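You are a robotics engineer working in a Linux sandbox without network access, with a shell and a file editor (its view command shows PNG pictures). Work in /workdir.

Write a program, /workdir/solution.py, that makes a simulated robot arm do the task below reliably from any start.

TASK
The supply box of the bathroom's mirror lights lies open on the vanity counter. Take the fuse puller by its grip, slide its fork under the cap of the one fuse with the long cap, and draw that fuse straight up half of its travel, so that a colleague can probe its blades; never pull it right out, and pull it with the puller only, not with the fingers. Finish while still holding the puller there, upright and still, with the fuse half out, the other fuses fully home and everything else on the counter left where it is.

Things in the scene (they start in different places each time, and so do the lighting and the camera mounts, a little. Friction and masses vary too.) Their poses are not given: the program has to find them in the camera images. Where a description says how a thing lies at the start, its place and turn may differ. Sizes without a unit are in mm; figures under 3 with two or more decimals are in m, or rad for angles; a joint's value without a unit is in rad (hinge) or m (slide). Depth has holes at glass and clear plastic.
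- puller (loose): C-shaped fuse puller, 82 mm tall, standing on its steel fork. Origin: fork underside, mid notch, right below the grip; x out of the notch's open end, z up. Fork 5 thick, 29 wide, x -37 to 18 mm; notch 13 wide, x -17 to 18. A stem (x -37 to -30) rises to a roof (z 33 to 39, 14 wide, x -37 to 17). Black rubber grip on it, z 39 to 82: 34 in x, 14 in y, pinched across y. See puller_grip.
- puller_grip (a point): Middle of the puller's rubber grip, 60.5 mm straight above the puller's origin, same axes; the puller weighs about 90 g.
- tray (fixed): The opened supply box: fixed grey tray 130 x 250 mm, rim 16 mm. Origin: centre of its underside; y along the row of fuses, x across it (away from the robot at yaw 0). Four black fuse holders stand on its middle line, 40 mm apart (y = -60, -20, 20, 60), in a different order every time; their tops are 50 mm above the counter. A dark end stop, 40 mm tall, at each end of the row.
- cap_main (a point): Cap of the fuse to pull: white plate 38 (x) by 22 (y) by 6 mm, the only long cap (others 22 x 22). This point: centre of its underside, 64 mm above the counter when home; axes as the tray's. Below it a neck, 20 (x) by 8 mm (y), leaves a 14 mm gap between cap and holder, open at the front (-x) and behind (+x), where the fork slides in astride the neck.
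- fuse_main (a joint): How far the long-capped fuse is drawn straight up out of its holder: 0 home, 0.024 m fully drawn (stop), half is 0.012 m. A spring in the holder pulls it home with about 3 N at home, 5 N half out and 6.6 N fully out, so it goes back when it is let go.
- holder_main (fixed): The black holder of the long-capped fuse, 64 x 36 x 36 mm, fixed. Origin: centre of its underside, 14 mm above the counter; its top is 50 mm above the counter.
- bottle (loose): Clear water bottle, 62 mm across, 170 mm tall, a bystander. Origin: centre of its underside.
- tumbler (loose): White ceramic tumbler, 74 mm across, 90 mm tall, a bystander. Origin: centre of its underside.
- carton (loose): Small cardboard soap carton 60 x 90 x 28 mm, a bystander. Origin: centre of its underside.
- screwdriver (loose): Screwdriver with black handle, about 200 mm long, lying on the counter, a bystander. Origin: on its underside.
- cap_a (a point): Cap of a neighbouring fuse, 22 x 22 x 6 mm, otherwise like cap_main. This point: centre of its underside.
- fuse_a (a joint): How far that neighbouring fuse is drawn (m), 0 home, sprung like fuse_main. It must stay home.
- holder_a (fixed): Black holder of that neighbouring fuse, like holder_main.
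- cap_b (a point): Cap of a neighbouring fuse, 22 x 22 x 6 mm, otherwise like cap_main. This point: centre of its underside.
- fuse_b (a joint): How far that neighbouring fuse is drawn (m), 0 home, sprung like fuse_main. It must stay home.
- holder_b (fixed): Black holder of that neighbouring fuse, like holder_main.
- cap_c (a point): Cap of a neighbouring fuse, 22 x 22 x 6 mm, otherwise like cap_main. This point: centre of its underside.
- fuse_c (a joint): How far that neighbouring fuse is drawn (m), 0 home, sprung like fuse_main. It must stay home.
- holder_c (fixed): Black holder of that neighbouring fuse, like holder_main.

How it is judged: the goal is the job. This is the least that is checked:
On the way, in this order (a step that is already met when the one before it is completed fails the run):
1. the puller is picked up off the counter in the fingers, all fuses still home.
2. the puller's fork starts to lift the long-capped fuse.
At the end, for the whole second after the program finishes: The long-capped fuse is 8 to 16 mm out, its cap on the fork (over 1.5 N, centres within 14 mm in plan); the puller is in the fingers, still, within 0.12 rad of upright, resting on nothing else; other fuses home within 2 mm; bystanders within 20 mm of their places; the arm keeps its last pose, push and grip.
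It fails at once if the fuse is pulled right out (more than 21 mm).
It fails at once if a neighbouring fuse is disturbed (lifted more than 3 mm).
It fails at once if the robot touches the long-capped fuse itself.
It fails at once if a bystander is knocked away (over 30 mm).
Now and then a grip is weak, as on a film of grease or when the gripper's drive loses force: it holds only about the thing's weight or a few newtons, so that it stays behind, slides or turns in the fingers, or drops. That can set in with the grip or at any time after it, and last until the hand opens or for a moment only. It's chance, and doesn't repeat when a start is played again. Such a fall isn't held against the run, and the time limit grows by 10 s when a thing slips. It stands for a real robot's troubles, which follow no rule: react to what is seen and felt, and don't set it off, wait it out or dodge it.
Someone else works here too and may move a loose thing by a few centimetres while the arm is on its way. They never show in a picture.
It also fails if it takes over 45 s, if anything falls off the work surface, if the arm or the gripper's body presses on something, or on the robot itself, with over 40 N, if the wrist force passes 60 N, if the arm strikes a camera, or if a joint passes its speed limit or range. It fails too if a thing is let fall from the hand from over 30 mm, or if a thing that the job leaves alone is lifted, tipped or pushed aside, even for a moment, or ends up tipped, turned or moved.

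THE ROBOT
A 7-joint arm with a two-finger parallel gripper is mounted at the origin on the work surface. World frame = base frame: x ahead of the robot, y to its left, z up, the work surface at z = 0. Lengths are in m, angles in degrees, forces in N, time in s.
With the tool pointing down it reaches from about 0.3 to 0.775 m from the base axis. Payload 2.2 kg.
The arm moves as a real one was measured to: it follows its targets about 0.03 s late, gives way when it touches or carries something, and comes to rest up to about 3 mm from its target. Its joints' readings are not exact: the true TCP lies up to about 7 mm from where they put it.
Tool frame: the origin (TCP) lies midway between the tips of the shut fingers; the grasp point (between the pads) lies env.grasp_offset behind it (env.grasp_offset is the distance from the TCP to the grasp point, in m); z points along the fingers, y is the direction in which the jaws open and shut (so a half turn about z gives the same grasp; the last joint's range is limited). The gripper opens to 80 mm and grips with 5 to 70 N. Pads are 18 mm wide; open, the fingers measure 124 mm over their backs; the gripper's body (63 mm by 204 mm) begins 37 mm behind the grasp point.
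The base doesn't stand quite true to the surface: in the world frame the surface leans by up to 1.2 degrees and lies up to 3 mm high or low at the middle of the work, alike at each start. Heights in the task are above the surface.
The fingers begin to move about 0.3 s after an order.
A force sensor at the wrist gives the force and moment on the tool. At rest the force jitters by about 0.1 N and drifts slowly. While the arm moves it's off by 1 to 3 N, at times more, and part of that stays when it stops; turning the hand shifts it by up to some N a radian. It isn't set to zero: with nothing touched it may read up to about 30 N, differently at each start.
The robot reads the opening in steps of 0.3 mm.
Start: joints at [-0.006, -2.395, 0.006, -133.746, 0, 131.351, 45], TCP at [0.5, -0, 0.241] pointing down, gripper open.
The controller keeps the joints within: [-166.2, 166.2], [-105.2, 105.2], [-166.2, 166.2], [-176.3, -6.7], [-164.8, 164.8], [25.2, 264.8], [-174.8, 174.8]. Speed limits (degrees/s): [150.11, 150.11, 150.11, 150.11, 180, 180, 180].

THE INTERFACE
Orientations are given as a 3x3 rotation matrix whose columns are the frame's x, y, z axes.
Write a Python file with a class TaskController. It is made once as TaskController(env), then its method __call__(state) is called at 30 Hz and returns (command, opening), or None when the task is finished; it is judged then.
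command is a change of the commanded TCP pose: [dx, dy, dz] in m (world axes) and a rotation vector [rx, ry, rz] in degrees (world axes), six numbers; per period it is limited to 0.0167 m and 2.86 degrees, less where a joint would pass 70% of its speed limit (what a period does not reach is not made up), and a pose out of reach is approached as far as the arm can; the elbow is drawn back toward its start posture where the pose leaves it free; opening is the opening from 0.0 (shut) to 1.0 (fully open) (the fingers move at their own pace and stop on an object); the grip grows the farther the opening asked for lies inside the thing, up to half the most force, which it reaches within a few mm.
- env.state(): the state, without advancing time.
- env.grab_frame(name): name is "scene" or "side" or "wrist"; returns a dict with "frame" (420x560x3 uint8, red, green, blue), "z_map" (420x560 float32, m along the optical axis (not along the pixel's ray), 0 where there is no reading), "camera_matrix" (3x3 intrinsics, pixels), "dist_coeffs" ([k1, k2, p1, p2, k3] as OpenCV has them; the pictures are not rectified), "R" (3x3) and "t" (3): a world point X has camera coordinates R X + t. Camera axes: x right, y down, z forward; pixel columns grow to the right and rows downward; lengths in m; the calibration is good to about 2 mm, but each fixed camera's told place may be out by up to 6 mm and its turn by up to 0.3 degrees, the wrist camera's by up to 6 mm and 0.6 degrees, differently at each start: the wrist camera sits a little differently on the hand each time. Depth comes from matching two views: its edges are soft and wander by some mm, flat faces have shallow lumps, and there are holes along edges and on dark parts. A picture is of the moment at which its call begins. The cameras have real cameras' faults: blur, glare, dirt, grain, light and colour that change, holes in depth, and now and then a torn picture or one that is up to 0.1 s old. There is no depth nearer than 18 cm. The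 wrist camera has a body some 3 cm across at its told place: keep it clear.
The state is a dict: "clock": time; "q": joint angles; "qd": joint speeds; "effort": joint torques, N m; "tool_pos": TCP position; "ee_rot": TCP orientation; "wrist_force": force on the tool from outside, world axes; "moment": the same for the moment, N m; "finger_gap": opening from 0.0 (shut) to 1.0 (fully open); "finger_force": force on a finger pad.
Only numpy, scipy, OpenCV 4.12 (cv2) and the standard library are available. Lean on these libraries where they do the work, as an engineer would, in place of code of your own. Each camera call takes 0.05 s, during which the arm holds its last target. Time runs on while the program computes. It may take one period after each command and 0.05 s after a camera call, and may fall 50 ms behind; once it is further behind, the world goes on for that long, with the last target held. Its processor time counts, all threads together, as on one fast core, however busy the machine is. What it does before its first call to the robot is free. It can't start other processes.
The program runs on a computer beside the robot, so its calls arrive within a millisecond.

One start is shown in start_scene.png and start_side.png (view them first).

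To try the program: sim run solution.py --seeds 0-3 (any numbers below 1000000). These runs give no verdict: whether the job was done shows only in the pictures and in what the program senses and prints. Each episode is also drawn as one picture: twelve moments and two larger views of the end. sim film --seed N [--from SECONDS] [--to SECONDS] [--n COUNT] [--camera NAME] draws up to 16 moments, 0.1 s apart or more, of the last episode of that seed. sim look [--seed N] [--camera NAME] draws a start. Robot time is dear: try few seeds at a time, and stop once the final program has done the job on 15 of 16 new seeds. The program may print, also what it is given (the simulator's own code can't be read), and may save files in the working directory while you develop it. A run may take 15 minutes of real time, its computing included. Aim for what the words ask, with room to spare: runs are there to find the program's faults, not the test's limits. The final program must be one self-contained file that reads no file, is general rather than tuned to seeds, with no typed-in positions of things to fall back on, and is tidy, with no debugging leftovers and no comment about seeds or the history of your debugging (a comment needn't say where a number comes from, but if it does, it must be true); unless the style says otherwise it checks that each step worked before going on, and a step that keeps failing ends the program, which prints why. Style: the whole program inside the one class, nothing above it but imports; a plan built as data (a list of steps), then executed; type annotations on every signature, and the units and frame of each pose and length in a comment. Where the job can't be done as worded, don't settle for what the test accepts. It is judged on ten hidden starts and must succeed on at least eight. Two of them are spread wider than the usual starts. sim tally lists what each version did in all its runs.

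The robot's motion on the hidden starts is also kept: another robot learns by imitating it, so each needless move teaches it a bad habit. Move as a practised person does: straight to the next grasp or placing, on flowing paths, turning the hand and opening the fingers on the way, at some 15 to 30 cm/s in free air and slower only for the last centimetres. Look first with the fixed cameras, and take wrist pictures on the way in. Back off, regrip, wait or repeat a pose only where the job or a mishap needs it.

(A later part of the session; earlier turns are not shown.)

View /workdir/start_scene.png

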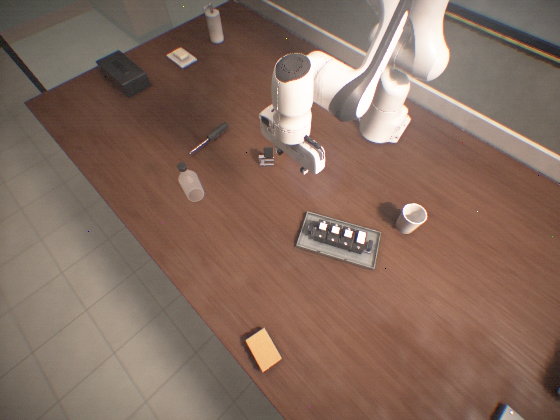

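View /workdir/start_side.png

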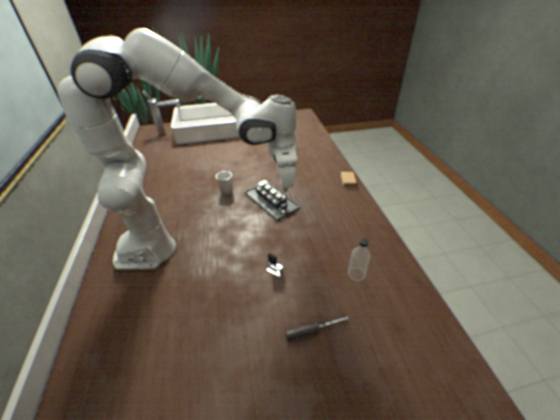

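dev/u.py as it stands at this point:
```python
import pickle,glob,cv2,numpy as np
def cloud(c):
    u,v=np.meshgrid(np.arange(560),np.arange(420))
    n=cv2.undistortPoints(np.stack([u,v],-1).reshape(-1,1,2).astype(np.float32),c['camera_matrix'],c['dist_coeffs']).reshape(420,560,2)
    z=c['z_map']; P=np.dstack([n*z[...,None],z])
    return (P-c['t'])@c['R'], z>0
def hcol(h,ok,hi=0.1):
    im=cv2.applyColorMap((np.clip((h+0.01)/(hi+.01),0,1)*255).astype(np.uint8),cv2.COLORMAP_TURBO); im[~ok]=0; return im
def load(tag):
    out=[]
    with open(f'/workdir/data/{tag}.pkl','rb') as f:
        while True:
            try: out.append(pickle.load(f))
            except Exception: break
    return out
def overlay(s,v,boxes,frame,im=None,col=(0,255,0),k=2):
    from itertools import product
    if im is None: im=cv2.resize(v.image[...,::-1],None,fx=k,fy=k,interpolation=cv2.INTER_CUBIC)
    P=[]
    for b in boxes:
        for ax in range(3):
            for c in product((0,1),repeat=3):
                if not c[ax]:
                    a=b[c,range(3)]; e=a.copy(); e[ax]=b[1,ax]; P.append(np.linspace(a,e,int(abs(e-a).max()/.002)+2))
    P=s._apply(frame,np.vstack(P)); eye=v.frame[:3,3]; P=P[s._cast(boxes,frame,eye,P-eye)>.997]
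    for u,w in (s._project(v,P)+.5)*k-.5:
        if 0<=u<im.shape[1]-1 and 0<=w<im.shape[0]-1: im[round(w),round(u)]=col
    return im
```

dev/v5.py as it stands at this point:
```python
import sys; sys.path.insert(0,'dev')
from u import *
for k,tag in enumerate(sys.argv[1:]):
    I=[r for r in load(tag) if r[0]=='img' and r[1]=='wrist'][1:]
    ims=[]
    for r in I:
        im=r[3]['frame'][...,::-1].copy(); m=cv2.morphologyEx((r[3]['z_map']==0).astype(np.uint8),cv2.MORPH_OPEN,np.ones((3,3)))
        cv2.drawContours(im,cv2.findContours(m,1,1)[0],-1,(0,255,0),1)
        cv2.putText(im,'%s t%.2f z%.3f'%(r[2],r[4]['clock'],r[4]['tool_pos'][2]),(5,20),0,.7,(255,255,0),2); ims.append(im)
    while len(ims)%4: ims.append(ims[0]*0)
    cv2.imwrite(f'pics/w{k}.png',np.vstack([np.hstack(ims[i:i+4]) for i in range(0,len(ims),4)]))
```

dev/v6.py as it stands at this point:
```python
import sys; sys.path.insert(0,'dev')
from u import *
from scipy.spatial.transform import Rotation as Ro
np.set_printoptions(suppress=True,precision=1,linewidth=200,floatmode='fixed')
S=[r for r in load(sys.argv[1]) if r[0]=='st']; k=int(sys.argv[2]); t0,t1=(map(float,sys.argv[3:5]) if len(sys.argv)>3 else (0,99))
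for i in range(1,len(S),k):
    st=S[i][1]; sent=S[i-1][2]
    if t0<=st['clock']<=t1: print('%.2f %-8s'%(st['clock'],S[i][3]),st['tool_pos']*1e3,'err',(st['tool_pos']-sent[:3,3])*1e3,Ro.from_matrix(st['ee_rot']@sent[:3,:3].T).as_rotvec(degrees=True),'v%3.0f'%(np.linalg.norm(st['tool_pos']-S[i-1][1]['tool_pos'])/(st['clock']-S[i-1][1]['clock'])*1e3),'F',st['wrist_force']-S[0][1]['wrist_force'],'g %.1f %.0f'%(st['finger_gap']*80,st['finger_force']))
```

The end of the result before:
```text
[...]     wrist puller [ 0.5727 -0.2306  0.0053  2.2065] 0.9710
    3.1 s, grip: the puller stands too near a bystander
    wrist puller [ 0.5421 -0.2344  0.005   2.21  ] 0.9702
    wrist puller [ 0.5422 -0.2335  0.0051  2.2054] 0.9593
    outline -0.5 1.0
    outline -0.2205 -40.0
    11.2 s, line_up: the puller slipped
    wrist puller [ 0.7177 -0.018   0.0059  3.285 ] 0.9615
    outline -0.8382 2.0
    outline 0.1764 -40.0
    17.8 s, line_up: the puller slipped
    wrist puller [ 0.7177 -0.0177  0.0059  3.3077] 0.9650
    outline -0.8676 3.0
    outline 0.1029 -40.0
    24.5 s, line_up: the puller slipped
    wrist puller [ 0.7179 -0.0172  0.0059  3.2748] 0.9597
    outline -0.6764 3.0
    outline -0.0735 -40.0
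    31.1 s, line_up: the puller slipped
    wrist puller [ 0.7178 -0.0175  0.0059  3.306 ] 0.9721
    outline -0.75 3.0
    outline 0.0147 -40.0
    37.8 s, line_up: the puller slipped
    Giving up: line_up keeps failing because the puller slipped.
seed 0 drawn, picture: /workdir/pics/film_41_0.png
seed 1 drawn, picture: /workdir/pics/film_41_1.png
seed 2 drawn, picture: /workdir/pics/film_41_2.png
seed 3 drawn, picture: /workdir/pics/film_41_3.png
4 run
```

```bash
cd /workdir; cat > dev/v6.py <<'E'
import sys; sys.path.insert(0,'dev')
from u import *
np.set_printoptions(suppress=True,precision=1,linewidth=200,floatmode='fixed')
S=[r for r in load(sys.argv[1]) if r[0]=='st']; k=int(sys.argv[2]); t0,t1=(map(float,sys.argv[3:5]) if len(sys.argv)>3 else (0,99))
for i in range(1,len(S),k):
    st=S[i][1]; sent=S[i-1][2]
    if t0<=st['clock']<=t1: print('%.2f %-8s'%(st['clock'],S[i][3]),st['tool_pos']*1e3,'yaw %.0f'%np.degrees(np.arctan2(st['ee_rot'][1,0],st['ee_rot'][0,0])),'err',(st['tool_pos']-sent[:3,3])*1e3,'v%3.0f'%(np.linalg.norm(st['tool_pos']-S[i-1][1]['tool_pos'])/(st['clock']-S[i-1][1]['clock'])*1e3),'F',st['wrist_force']-S[0][1]['wrist_force'],'g %.1f %.0f'%(st['finger_gap']*80,st['finger_force']),'trim',S[i][4]*1e3,'fork',None if S[i][5] is None else round(S[i][5][2]*1e3,1),'qd%.0f'%abs(st['qd']).max())
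E
python3 dev/v6.py r26284622 3 0 7;python3 dev/v6.py r26284622 1 7 11; python3 dev/v6.py r26284627 1 | awk '{q=$NF; sub("qd","",q); if (q+0>85) print}';python3 dev/v5.py r26284622; sed -i 's/r\[0\]==.img. and r\[1\]==.wrist.\]\[1:\]/r[0]=="img" and r[1]=="wrist"][1:17]/' dev/v5.py; python3 dev/v5.py r26284622 r26284627
```

View /workdir/pics/w1.png

View /workdir/pics/film_41_1.png

```text
0.88 _reach   [499.2  -1.7 240.4] yaw -1 err [ 5.1 94.1 15.7] v  2 F [0.1 7.5 0.7] g 80.0 0 trim [0.0 0.0 0.0] fork None qd45
0.97 _reach   [497.1 -40.4 235.5] yaw -10 err [ 4.4 82.0 15.2] v580 F [1.8 5.4 0.6] g 80.0 0 trim [0.0 0.0 0.0] fork None qd40
1.07 _reach   [ 491.0 -109.2  224.6] yaw -19 err [-0.2 39.7  8.7] v684 F [-2.2 -3.1  0.5] g 80.0 0 trim [0.0 0.0 0.0] fork None qd43
1.18 _reach   [ 486.8 -158.6  214.8] yaw -27 err [-3.1 17.0  3.3] v423 F [-3.1 -1.8 -2.0] g 79.0 0 trim [0.0 0.0 0.0] fork None qd35
1.27 _reach   [ 486.7 -196.1  208.1] yaw -36 err [-1.7  6.1  1.0] v378 F [-0.4 -0.2  0.7] g 70.8 0 trim [0.0 0.0 0.0] fork None qd43
1.38 _reach   [ 485.4 -226.7  203.0] yaw -44 err [-1.6  2.0  0.3] v271 F [-0.8 -0.8  0.3] g 61.0 0 trim [0.0 0.0 0.0] fork None qd54
1.48 _reach   [ 484.2 -248.5  199.3] yaw -53 err [-1.5  4.6  2.1] v209 F [-0.9  0.8  0.7] g 56.6 0 trim [0.0 0.0 0.0] fork None qd60
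1.62 _reach   [ 482.6 -275.4  188.3] yaw -61 err [-1.9  2.4  4.6] v157 F [-2.4  0.6  0.3] g 55.9 0 trim [0.0 0.0 0.0] fork None qd70
1.73 _reach   [ 482.6 -286.2  175.7] yaw -70 err [-1.8  0.2  4.7] v167 F [-3.2 -1.1  0.5] g 55.9 0 trim [0.0 0.0 0.0] fork None qd71
1.82 _reach   [ 482.8 -290.3  160.0] yaw -76 err [-1.7 -1.5  4.7] v162 F [-3.0 -0.2  1.0] g 55.9 0 trim [0.0 0.0 0.0] fork None qd20
1.93 _reach   [ 484.7 -288.0  143.4] yaw -76 err [0.0 0.6 5.0] v174 F [-1.5  0.5  0.7] g 55.9 0 trim [0.0 0.0 0.0] fork None qd21
2.08 _reach   [ 484.4 -287.6  117.4] yaw -76 err [-0.3  0.8  3.5] v171 F [-2.1  0.2 -0.3] g 55.9 0 trim [0.0 0.0 0.0] fork None qd18
2.17 _reach   [ 483.8 -288.6  103.6] yaw -76 err [-0.9 -0.3  4.0] v138 F [-1.9  0.8 -0.1] g 55.9 0 trim [0.0 0.0 0.0] fork None qd16
2.27 _reach   [ 483.8 -287.7   90.2] yaw -76 err [-0.9  0.5  3.3] v133 F [-1.7  0.5  0.5] g 55.9 0 trim [0.0 0.0 0.0] fork None qd16
2.38 _reach   [ 483.8 -287.2   78.3] yaw -76 err [-0.9  1.0  2.4] v112 F [-2.4  0.8  0.1] g 55.9 0 trim [0.0 0.0 0.0] fork None qd14
2.48 _reach   [ 483.8 -287.5   68.9] yaw -76 err [-0.8  0.6  1.7] v 85 F [-2.4 -0.0 -0.6] g 55.9 0 trim [0.0 0.0 0.0] fork None qd10
2.58 _grip    [ 484.0 -287.7   62.1] yaw -77 err [-0.6  0.4  1.3] v 60 F [-2.4  0.7 -0.3] g 55.9 0 trim [ 0.2 -0.1 -0.1] fork None qd7
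2.67 _grip    [ 484.5 -287.5   57.7] yaw -77 err [-0.1  0.4  0.7] v 38 F [-2.2  0.2 -0.1] g 55.9 0 trim [ 0.3 -0.3 -0.2] fork None qd5
2.77 _grip    [ 484.9 -287.5   55.3] yaw -77 err [ 0.2  0.4 -0.1] v 18 F [-2.7  0.3 -0.3] g 55.9 0 trim [ 0.3 -0.4 -0.2] fork None qd4
2.88 _grip    [ 485.0 -287.9   55.1] yaw -76 err [ 0.4  0.0 -0.2] v 10 F [-2.5  0.5 -0.2] g 54.9 0 trim [ 0.2 -0.5 -0.1] fork None qd3
2.98 _grip    [ 485.1 -288.3   55.1] yaw -76 err [ 0.4 -0.4 -0.2] v  3 F [-2.9  0.2 -0.1] g 46.8 0 trim [ 0.1 -0.4 -0.1] fork None qd3
3.08 _grip    [ 485.1 -288.2   55.0] yaw -76 err [ 0.4 -0.2 -0.3] v  4 F [-2.8  0.3  0.0] g 36.9 0 trim [-0.1 -0.3  0.0] fork None qd3
3.17 _grip    [ 485.2 -288.0   54.9] yaw -76 err [ 0.5 -0.1 -0.4] v  2 F [-2.5  0.5 -0.0] g 27.1 0 trim [-0.3 -0.2  0.1] fork None qd3
3.27 _grip    [ 485.2 -288.1   55.0] yaw -76 err [ 0.5 -0.2 -0.3] v  3 F [-2.4  0.4 -0.1] g 17.3 0 trim [-0.4 -0.2  0.3] fork None qd3
3.38 _carry   [ 485.1 -288.3   55.1] yaw -76 err [ 0.4 -0.4 -0.5] v  2 F [-3.1  0.7  0.3] g 13.6 35 trim [-0.6 -0.1  0.3] fork 0.7 qd3
3.48 _carry   [ 485.3 -288.4   56.3] yaw -76 err [ 0.7 -0.4 -3.5] v 24 F [-2.2  0.3 -1.9] g 13.6 35 trim [-0.7  0.1  0.8] fork 1.9 qd4
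3.58 _carry   [ 485.7 -288.7   63.3] yaw -76 err [ 1.1 -0.6 -5.8] v 97 F [-2.3  0.2 -2.7] g 13.6 35 trim [-0.7  0.1  0.8] fork 8.9 qd14
3.67 _carry   [ 486.0 -288.8   77.8] yaw -76 err [ 1.4 -0.5 -5.9] v164 F [-2.8  0.1 -2.5] g 13.6 35 trim [-0.7  0.1  0.8] fork 23.4 qd22
3.77 _carry   [ 486.3 -288.9   97.0] yaw -76 err [ 1.8 -0.4 -6.3] v204 F [-2.1  0.6 -1.8] g 13.6 35 trim [-0.7  0.1  0.8] fork 42.6 qd26
3.88 _carry   [ 486.4 -288.7  119.3] yaw -76 err [ 1.3 -1.9 -4.4] v228 F [-2.8  0.1 -1.5] g 13.6 35 trim [-0.7  0.1  0.8] fork 64.9 qd27
4.03 _carry   [ 488.4 -279.0  145.4] yaw -73 err [-1.0 -6.2  0.6] v151 F [-4.4 -1.5 -0.3] g 13.6 35 trim [-0.7  0.1  0.8] fork 90.9 qd19
4.12 _carry   [ 493.7 -262.4  152.1] yaw -70 err [-1.0 -6.4 -0.4] v212 F [-2.9 -1.6 -0.6] g 13.6 35 trim [-0.7  0.1  0.8] fork 97.4 qd18
4.22 _carry   [ 501.3 -239.3  155.7] yaw -64 err [-0.6 -6.4  0.6] v260 F [-1.7 -1.4 -1.0] g 13.6 35 trim [-0.7  0.1  0.8] fork 100.7 qd27
4.33 _carry   [ 508.7 -212.4  156.2] yaw -58 err [-1.2 -5.3  0.8] v284 F [-2.0 -0.4 -0.8] g 13.6 35 trim [-0.7  0.1  0.8] fork 100.8 qd27
4.42 _carry   [ 516.8 -185.8  155.6] yaw -52 err [-1.2 -4.5 -0.2] v271 F [-1.6 -1.4  0.0] g 13.6 35 trim [-0.7  0.1  0.8] fork 99.9 qd29
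4.53 _carry   [ 524.7 -160.5  155.7] yaw -46 err [-1.4 -4.9 -0.3] v264 F [ 0.1  0.0 -0.7] g 13.6 35 trim [-0.7  0.1  0.8] fork 99.8 qd29
4.62 _carry   [ 532.0 -134.9  156.3] yaw -40 err [-2.0 -5.1 -0.1] v268 F [ 0.4 -0.9 -0.8] g 13.6 35 trim [-0.7  0.1  0.8] fork 100.0 qd29
4.72 _carry   [ 539.0 -108.7  157.3] yaw -34 err [-3.1 -4.6  0.6] v273 F [-0.8 -0.8 -0.3] g 13.6 35 trim [-0.7  0.1  0.8] fork 100.6 qd29
4.83 _carry   [546.8 -82.8 158.3] yaw -28 err [-3.3 -4.5  1.3] v269 F [-0.8  0.1 -1.1] g 13.6 35 trim [-0.7  0.1  0.8] fork 101.4 qd29
4.92 _carry   [554.7 -57.2 158.1] yaw -22 err [-3.5 -4.7  0.8] v267 F [-1.1 -0.3 -1.6] g 13.6 35 trim [-0.7  0.1  0.8] fork 100.8 qd30
5.03 _carry   [562.8 -31.7 158.0] yaw -16 err [-3.4 -5.0  0.4] v269 F [-0.6 -1.0 -1.0] g 13.6 35 trim [-0.7  0.1  0.8] fork 100.4 qd30
5.12 _carry   [570.6  -6.0 158.5] yaw -9 err [-3.7 -5.1  0.6] v268 F [ 0.3 -0.9 -0.4] g 13.6 35 trim [-0.7  0.1  0.8] fork 100.6 qd30
5.22 _carry   [578.4  19.9 159.1] yaw -3 err [-3.9 -5.0  0.8] v270 F [ 0.1  0.7 -0.7] g 13.6 35 trim [-0.7  0.1  0.8] fork 100.9 qd31
5.33 _carry   [586.2  45.5 159.2] yaw 3 err [-4.1 -5.1  0.7] v268 F [-1.0 -0.5 -0.4] g 13.6 35 trim [-0.7  0.1  0.8] fork 100.7 qd31
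5.42 _carry   [594.1  71.1 159.4] yaw 9 err [-4.2 -5.3  0.5] v270 F [ 0.2 -0.4 -2.1] g 13.6 35 trim [-0.7  0.1  0.8] fork 100.5 qd32
5.53 _carry   [602.0  96.8 159.7] yaw 15 err [-4.4 -5.4  0.5] v270 F [ 1.1 -0.0 -0.1] g 13.6 35 trim [-0.7  0.1  0.8] fork 100.6 qd33
5.62 _carry   [609.7 122.0 159.9] yaw 21 err [-3.8 -3.9  1.2] v258 F [ 0.3  1.6 -0.5] g 13.6 35 trim [-0.7  0.1  0.8] fork 100.4 qd28
5.72 _carry   [615.2 142.2 157.8] yaw 25 err [-2.5 -0.9  2.5] v182 F [ 1.0  2.4 -0.6] g 13.6 35 trim [-0.7  0.1  0.8] fork 98.1 qd22
5.83 _carry   [617.4 154.0 152.1] yaw 28 err [-1.6  0.3  3.0] v115 F [ 0.9  1.9 -0.5] g 13.6 35 trim [-0.7  0.1  0.8] fork 92.2 qd15
5.92 _carry   [616.7 158.5 143.7] yaw 30 err [-0.6  0.9  3.8] v 92 F [ 0.3  2.2 -1.1] g 13.6 35 trim [-0.7  0.1  0.8] fork 83.8 qd11
6.03 _carry   [614.4 157.4 133.4] yaw 30 err [0.8 1.4 3.6] v117 F [ 1.3  1.3 -0.9] g 13.6 35 trim [-0.7  0.1  0.8] fork 73.5 qd16
6.12 _carry   [610.6 153.7 123.4] yaw 30 err [-0.1 -0.8  1.2] v101 F [ 0.5  1.0 -1.8] g 13.6 35 trim [-0.7  0.2  0.8] fork 63.6 qd14
6.22 _carry   [608.4 152.3 117.9] yaw 30 err [-0.4 -1.1  0.5] v 41 F [ 0.4  1.2 -1.3] g 13.6 35 trim [-0.5  0.6  0.9] fork 58.1 qd6
6.33 _line_up [607.7 153.0 116.1] yaw 30 err [-0.4  0.0  0.7] v 14 F [ 0.4  1.2 -1.3] g 13.6 35 trim [-0.3  0.7  0.8] fork 56.3 qd6
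6.47 _insert  [607.6 153.3 115.6] yaw 30 err [0.1 0.8 0.2] v  6 F [ 0.8  1.4 -1.0] g 13.6 35 trim [-0.2  0.5  0.7] fork 55.2 qd3
6.58 _insert  [607.7 151.8 115.1] yaw 30 err [ 1.4  0.3 -0.3] v 17 F [ 0.7  1.4 -0.6] g 13.6 35 trim [-0.4  0.4  0.7] fork 54.8 qd5
6.67 _insert  [606.0 150.2 114.9] yaw 30 err [ 2.0  0.4 -0.6] v 30 F [ 1.1  0.8 -1.1] g 13.6 35 trim [-0.9  0.5  0.9] fork 54.6 qd8
6.78 _insert  [602.0 148.4 115.4] yaw 30 err [ 1.6  1.0 -0.2] v 49 F [ 0.8  1.4 -1.0] g 13.6 35 trim [-1.3  0.3  1.0] fork 55.2 qd12
6.88 _insert  [597.2 145.4 116.1] yaw 30 err [1.3 0.9 0.4] v 60 F [ 1.2  1.4 -0.8] g 13.6 35 trim [-1.5  0.1  0.9] fork 55.9 qd13
6.97 _insert  [592.2 141.8 115.8] yaw 30 err [1.2 0.3 0.2] v 63 F [ 0.5  1.2 -0.6] g 13.6 35 trim [-1.6  0.1  0.8] fork 55.7 qd13
7.01 _insert  [590.5 140.7 115.7] yaw 30 err [1.2 0.2 0.1] v 62 F [ 0.8  0.6 -0.9] g 13.6 35 trim [-1.6  0.2  0.8] fork 55.6 qd13
7.04 _insert  [588.7 139.7 115.5] yaw 30 err [ 1.2  0.1 -0.2] v 62 F [ 1.1  1.1 -1.2] g 13.6 35 trim [-1.7  0.2  0.9] fork 55.3 qd13
7.08 _insert  [586.9 138.7 115.3] yaw 30 err [ 1.1  0.2 -0.3] v 60 F [ 0.7  0.9 -0.5] g 13.6 35 trim [-1.7  0.2  0.9] fork 55.2 qd13
7.11 _insert  [585.1 137.9 115.3] yaw 30 err [ 1.1  0.4 -0.3] v 59 F [ 0.6  1.7 -0.7] g 13.6 35 trim [-1.7  0.3  0.9] fork 55.2 qd13
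7.14 _insert  [583.4 137.0 115.3] yaw 30 err [ 1.0  0.5 -0.3] v 60 F [ 0.7  1.3 -0.8] g 13.6 35 trim [-1.8  0.3  0.9] fork 55.2 qd13
7.17 _insert  [581.6 136.1 115.4] yaw 30 err [ 1.0  0.6 -0.2] v 59 F [ 0.5  1.4 -1.2] g 13.6 35 trim [-1.8  0.2  1.0] fork 55.3 qd13
7.21 _insert  [579.8 135.3 115.5] yaw 30 err [ 0.9  0.8 -0.0] v 60 F [ 0.4  0.9 -1.1] g 13.6 35 trim [-1.8  0.2  1.0] fork 55.5 qd13
7.24 _insert  [578.1 134.2 115.6] yaw 30 err [0.9 0.8 0.1] v 61 F [ 0.7  0.9 -1.4] g 13.6 35 trim [-1.8  0.2  1.0] fork 55.5 qd13
7.28 _insert  [576.3 133.2 115.7] yaw 30 err [0.9 0.7 0.2] v 62 F [ 0.9  0.5 -1.2] g 13.6 35 trim [-1.8  0.2  0.9] fork 55.7 qd13
7.31 _insert  [574.6 132.1 115.7] yaw 30 err [0.9 0.6 0.2] v 61 F [ 0.4  0.9 -0.4] g 13.6 35 trim [-1.8  0.1  0.9] fork 55.7 qd13
7.34 _insert  [572.9 131.0 115.7] yaw 30 err [0.7 0.4 0.2] v 61 F [ 0.3  1.1 -0.7] g 13.6 35 trim [-1.8  0.1  0.9] fork 55.7 qd13
7.38 _insert  [571.3 129.9 115.6] yaw 30 err [0.5 0.2 0.2] v 58 F [ 0.4  0.8 -0.7] g 13.6 35 trim [-1.8  0.2  0.9] fork 55.7 qd12
7.41 _insert  [569.7 128.9 115.6] yaw 30 err [ 0.3 -0.0  0.1] v 54 F [ 0.4  0.4 -0.6] g 13.6 35 trim [-1.7  0.2  0.9] fork 55.6 qd11
7.44 _insert  [568.4 128.1 115.5] yaw 30 err [ 0.1 -0.2  0.1] v 46 F [ 0.1  0.9 -0.7] g 13.6 35 trim [-1.7  0.3  0.9] fork 55.6 qd10
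7.47 _insert  [567.2 127.5 115.4] yaw 30 err [-0.1 -0.2  0.0] v 41 F [ 0.4  0.9 -0.5] g 13.6 35 trim [-1.6  0.3  0.8] fork 55.5 qd8
7.51 _insert  [566.2 127.0 115.4] yaw 30 err [-0.2 -0.2  0.0] v 34 F [ 0.2  0.6 -0.6] g 13.6 35 trim [-1.5  0.4  0.8] fork 55.5 qd7
7.54 _insert  [565.3 126.6 115.4] yaw 30 err [-0.3 -0.1 -0.0] v 29 F [ 0.1  0.8 -0.9] g 13.6 35 trim [-1.5  0.4  0.8] fork 55.5 qd6
7.58 _draw    [564.7 126.3 115.4] yaw 30 err [-0.3 -0.0 -0.0] v 22 F [ 0.5  0.9 -0.8] g 13.6 35 trim [-1.4  0.4  0.8] fork 55.5 qd4
7.61 _draw    [564.1 126.2 115.4] yaw 30 err [-0.4  0.1  0.0] v 17 F [ 0.6  1.2 -1.0] g 13.6 35 trim [-1.3  0.4  0.8] fork 55.5 qd4
7.69 _draw    [563.4 125.8 115.5] yaw 30 err [-0.8 -0.1 -0.1] v 10 F [ 0.6  0.8 -1.2] g 13.6 35 trim [-1.2  0.4  0.9] fork 55.6 qd1
7.72 _draw    [563.4 125.8 115.5] yaw 30 err [-0.9 -0.1 -0.3] v  2 F [ 1.3  1.0 -0.9] g 13.6 35 trim [-1.1  0.5  0.9] fork 55.7 qd2
7.76 _draw    [563.5 125.8 115.7] yaw 30 err [-0.8 -0.2 -0.5] v  5 F [ 1.1  0.7 -0.9] g 13.6 35 trim [-1.0  0.5  0.9] fork 55.8 qd2
7.79 _draw    [563.6 125.8 115.9] yaw 30 err [-0.8 -0.2 -0.6] v  7 F [ 0.8  0.7 -0.8] g 13.6 35 trim [-1.0  0.5  1.0] fork 56.0 qd3
7.83 _draw    [563.7 125.7 116.2] yaw 30 err [-0.7 -0.2 -0.8] v  9 F [ 0.8  1.3 -0.6] g 13.6 35 trim [-0.9  0.5  1.0] fork 56.3 qd3
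7.86 _draw    [563.8 125.8 116.6] yaw 30 err [-0.5 -0.2 -0.9] v 14 F [ 0.9  0.8 -1.2] g 13.6 35 trim [-0.8  0.5  1.1] fork 56.7 qd3
7.89 _draw    [564.1 125.9 117.2] yaw 30 err [-0.3 -0.1 -1.0] v 18 F [ 1.0  0.8 -1.2] g 13.6 35 trim [-0.8  0.6  1.2] fork 57.3 qd3
7.92 _draw    [564.3 126.0 117.8] yaw 30 err [-0.1  0.0 -1.0] v 21 F [ 0.7  0.7 -0.9] g 13.6 35 trim [-0.8  0.6  1.2] fork 58.0 qd3
7.96 _draw    [564.4 126.1 118.6] yaw 30 err [ 0.0  0.1 -1.0] v 23 F [ 1.9  1.3 -4.1] g 13.6 35 trim [-0.8  0.5  1.3] fork 58.7 qd3
7.99 _draw    [564.2 126.1 119.1] yaw 30 err [-0.1  0.2 -1.4] v 16 F [ 1.8  1.2 -3.8] g 13.6 35 trim [-0.8  0.5  1.4] fork 59.2 qd4
8.03 _draw    [563.9 126.0 119.4] yaw 30 err [-0.3  0.2 -2.0] v 12 F [ 1.2  1.5 -4.8] g 13.6 35 trim [-0.7  0.5  1.6] fork 59.5 qd3
8.06 _draw    [563.8 126.0 119.7] yaw 30 err [-0.4  0.2 -2.7] v 11 F [ 1.0  1.6 -4.9] g 13.6 35 trim [-0.7  0.5  1.8] fork 59.8 qd2
8.09 _draw    [563.8 126.0 120.4] yaw 30 err [-0.3  0.2 -3.1] v 20 F [ 1.1  1.4 -5.1] g 13.6 35 trim [-0.7  0.5  2.1] fork 60.5 qd3
8.12 _draw    [563.8 126.0 121.2] yaw 30 err [-0.3  0.2 -3.2] v 26 F [ 1.4  1.4 -5.6] g 13.6 35 trim [-0.6  0.5  2.4] fork 61.3 qd4
8.16 _draw    [563.8 126.0 122.4] yaw 30 err [-0.3  0.2 -3.0] v 36 F [ 1.6  1.7 -6.0] g 13.6 35 trim [-0.6  0.4  2.7] fork 62.5 qd5
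8.19 _draw    [563.8 125.9 123.9] yaw 30 err [-0.2  0.2 -2.4] v 43 F [ 1.0  2.1 -6.1] g 13.6 35 trim [-0.6  0.4  2.9] fork 64.0 qd5
8.22 _draw    [563.8 125.9 125.3] yaw 30 err [-0.3  0.2 -1.8] v 43 F [ 0.8  1.7 -6.0] g 13.6 35 trim [-0.5  0.4  3.0] fork 65.4 qd5
8.26 _draw    [563.7 125.9 126.7] yaw 30 err [-0.3  0.2 -1.1] v 42 F [ 0.8  1.5 -6.0] g 13.6 35 trim [-0.5  0.4  3.1] fork 66.8 qd5
8.29 _draw    [563.7 125.8 127.9] yaw 30 err [-0.2  0.2 -0.5] v 37 F [ 0.8  1.8 -5.5] g 13.6 35 trim [-0.5  0.4  3.2] fork 68.1 qd4
8.32 _draw    [563.7 125.9 128.8] yaw 30 err [-0.3  0.2 -0.3] v 26 F [ 1.2  1.8 -5.8] g 13.6 35 trim [-0.4  0.3  3.1] fork 68.9 qd3
8.36 _draw    [563.7 125.8 129.4] yaw 30 err [-0.3  0.2 -0.1] v 18 F [ 1.5  1.4 -6.1] g 13.6 35 trim [-0.4  0.3  3.1] fork 69.5 qd2
8.39 _draw    [563.7 125.8 129.7] yaw 30 err [-0.2  0.2 -0.3] v  9 F [ 1.5  1.5 -5.9] g 13.6 35 trim [-0.4  0.3  3.1] fork 69.8 qd2
8.43 _draw    [563.7 125.8 129.8] yaw 30 err [-0.2  0.2 -0.5] v  3 F [ 1.3  1.6 -6.2] g 13.6 35 trim [-0.4  0.3  3.2] fork 69.9 qd2
8.46 _draw    [563.7 125.8 129.9] yaw 30 err [-0.2  0.2 -0.7] v  1 F [ 1.1  1.7 -5.8] g 13.6 35 trim [-0.3  0.3  3.2] fork 70.0 qd2
8.49 _draw    [563.7 125.7 129.9] yaw 30 err [-0.2  0.2 -0.9] v  2 F [ 1.5  1.9 -6.4] g 13.6 35 trim [-0.3  0.2  3.3] fork 70.0 qd2
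8.53 _draw    [563.7 125.8 129.9] yaw 30 err [-0.2  0.2 -1.0] v  2 F [ 1.2  1.9 -6.5] g 13.6 35 trim [-0.3  0.2  3.4] fork 70.0 qd2
8.56 _draw    [563.7 125.7 130.0] yaw 30 err [-0.2  0.1 -0.9] v  3 F [ 1.1  1.6 -6.5] g 13.6 35 trim [-0.3  0.2  3.5] fork 70.1 qd2
8.59 _draw    [563.7 125.7 130.1] yaw 30 err [-0.2  0.1 -0.8] v  4 F [ 1.2  1.9 -6.4] g 13.6 35 trim [-0.2  0.2  3.6] fork 70.2 qd2
8.62 _draw    [563.7 125.7 130.3] yaw 30 err [-0.2  0.2 -0.6] v  6 F [ 1.4  1.7 -6.3] g 13.6 35 trim [-0.2  0.2  3.7] fork 70.4 qd2
8.66 _draw    [563.6 125.7 130.4] yaw 30 err [-0.2  0.1 -0.4] v  4 F [ 0.9  1.8 -6.5] g 13.6 35 trim [-0.2  0.2  3.7] fork 70.6 qd2
8.69 _draw    [563.6 125.7 130.6] yaw 30 err [-0.2  0.1 -0.3] v  4 F [ 1.0  1.8 -6.4] g 13.6 35 trim [-0.2  0.2  3.8] fork 70.7 qd2
8.72 _draw    [563.6 125.7 130.6] yaw 30 err [-0.3  0.2 -0.3] v  2 F [ 1.2  2.0 -6.4] g 13.6 35 trim [-0.1  0.1  3.8] fork 70.7 qd2
8.76 _draw    [563.6 125.6 130.7] yaw 30 err [-0.2  0.1 -0.2] v  3 F [ 1.1  2.0 -6.1] g 13.6 35 trim [-0.1  0.1  3.8] fork 70.8 qd2
8.79 _draw    [563.6 125.7 130.6] yaw 30 err [-0.2  0.1 -0.2] v  1 F [ 1.1  2.2 -6.1] g 13.6 35 trim [-0.1  0.1  3.8] fork 70.8 qd2
8.82 _draw    [563.7 125.7 130.7] yaw 30 err [-0.2  0.2 -0.2] v  3 F [ 0.9  1.9 -6.0] g 13.6 35 trim [-0.1  0.1  3.9] fork 70.8 qd2
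8.86 _draw    [563.6 125.7 130.6] yaw 30 err [-0.2  0.1 -0.2] v  3 F [ 0.8  1.9 -6.3] g 13.6 35 trim [-0.0  0.1  3.9] fork 70.8 qd2
8.89 end      [563.6 125.7 130.6] yaw 30 err [-0.2  0.1 -0.2] v  1 F [ 1.1  1.7 -6.2] g 13.6 35 trim [-0.0  0.1  3.9] fork 70.8 qd2
0.85 _reach   [501.3  -6.0 240.1] yaw 3 err [-27.2  82.9  15.7] v154 F [-2.3  9.5  0.1] g 80.0 0 trim [0.0 0.0 0.0] fork None qd111
0.88 _reach   [504.6 -15.9 239.0] yaw 6 err [-26.7  81.4  16.2] v316 F [-1.6  9.2  1.0] g 80.0 0 trim [0.0 0.0 0.0] fork None qd125
0.92 _reach   [509.1 -31.1 236.9] yaw 9 err [-24.9  74.6  15.7] v480 F [-1.4  7.1  0.6] g 80.0 0 trim [0.0 0.0 0.0] fork None qd131
0.95 _reach   [514.3 -50.2 233.9] yaw 11 err [-22.6  64.0  14.1] v600 F [-0.3  2.5  0.6] g 80.0 0 trim [0.0 0.0 0.0] fork None qd140
0.98 _reach   [519.4 -70.6 230.0] yaw 14 err [-20.2  51.9  11.8] v644 F [ 0.4 -0.4 -0.2] g 80.0 0 trim [0.0 0.0 0.0] fork None qd145
1.02 _reach   [524.4 -90.4 225.8] yaw 16 err [-17.9  40.5   9.1] v625 F [-0.2 -1.1 -0.5] g 80.0 0 trim [0.0 0.0 0.0] fork None qd142
1.05 _reach   [ 529.5 -108.4  221.6] yaw 18 err [-15.7  31.0   6.4] v574 F [-0.5 -1.8 -2.5] g 80.0 0 trim [0.0 0.0 0.0] fork None qd108
7.23 _reach   [ 540.7 -234.8  190.9] yaw 118 err [-1.0 -0.0  3.9] v 39 F [-0.7 -1.5  0.5] g 55.9 0 trim [  2.0 -10.4  -2.8] fork None qd88
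```

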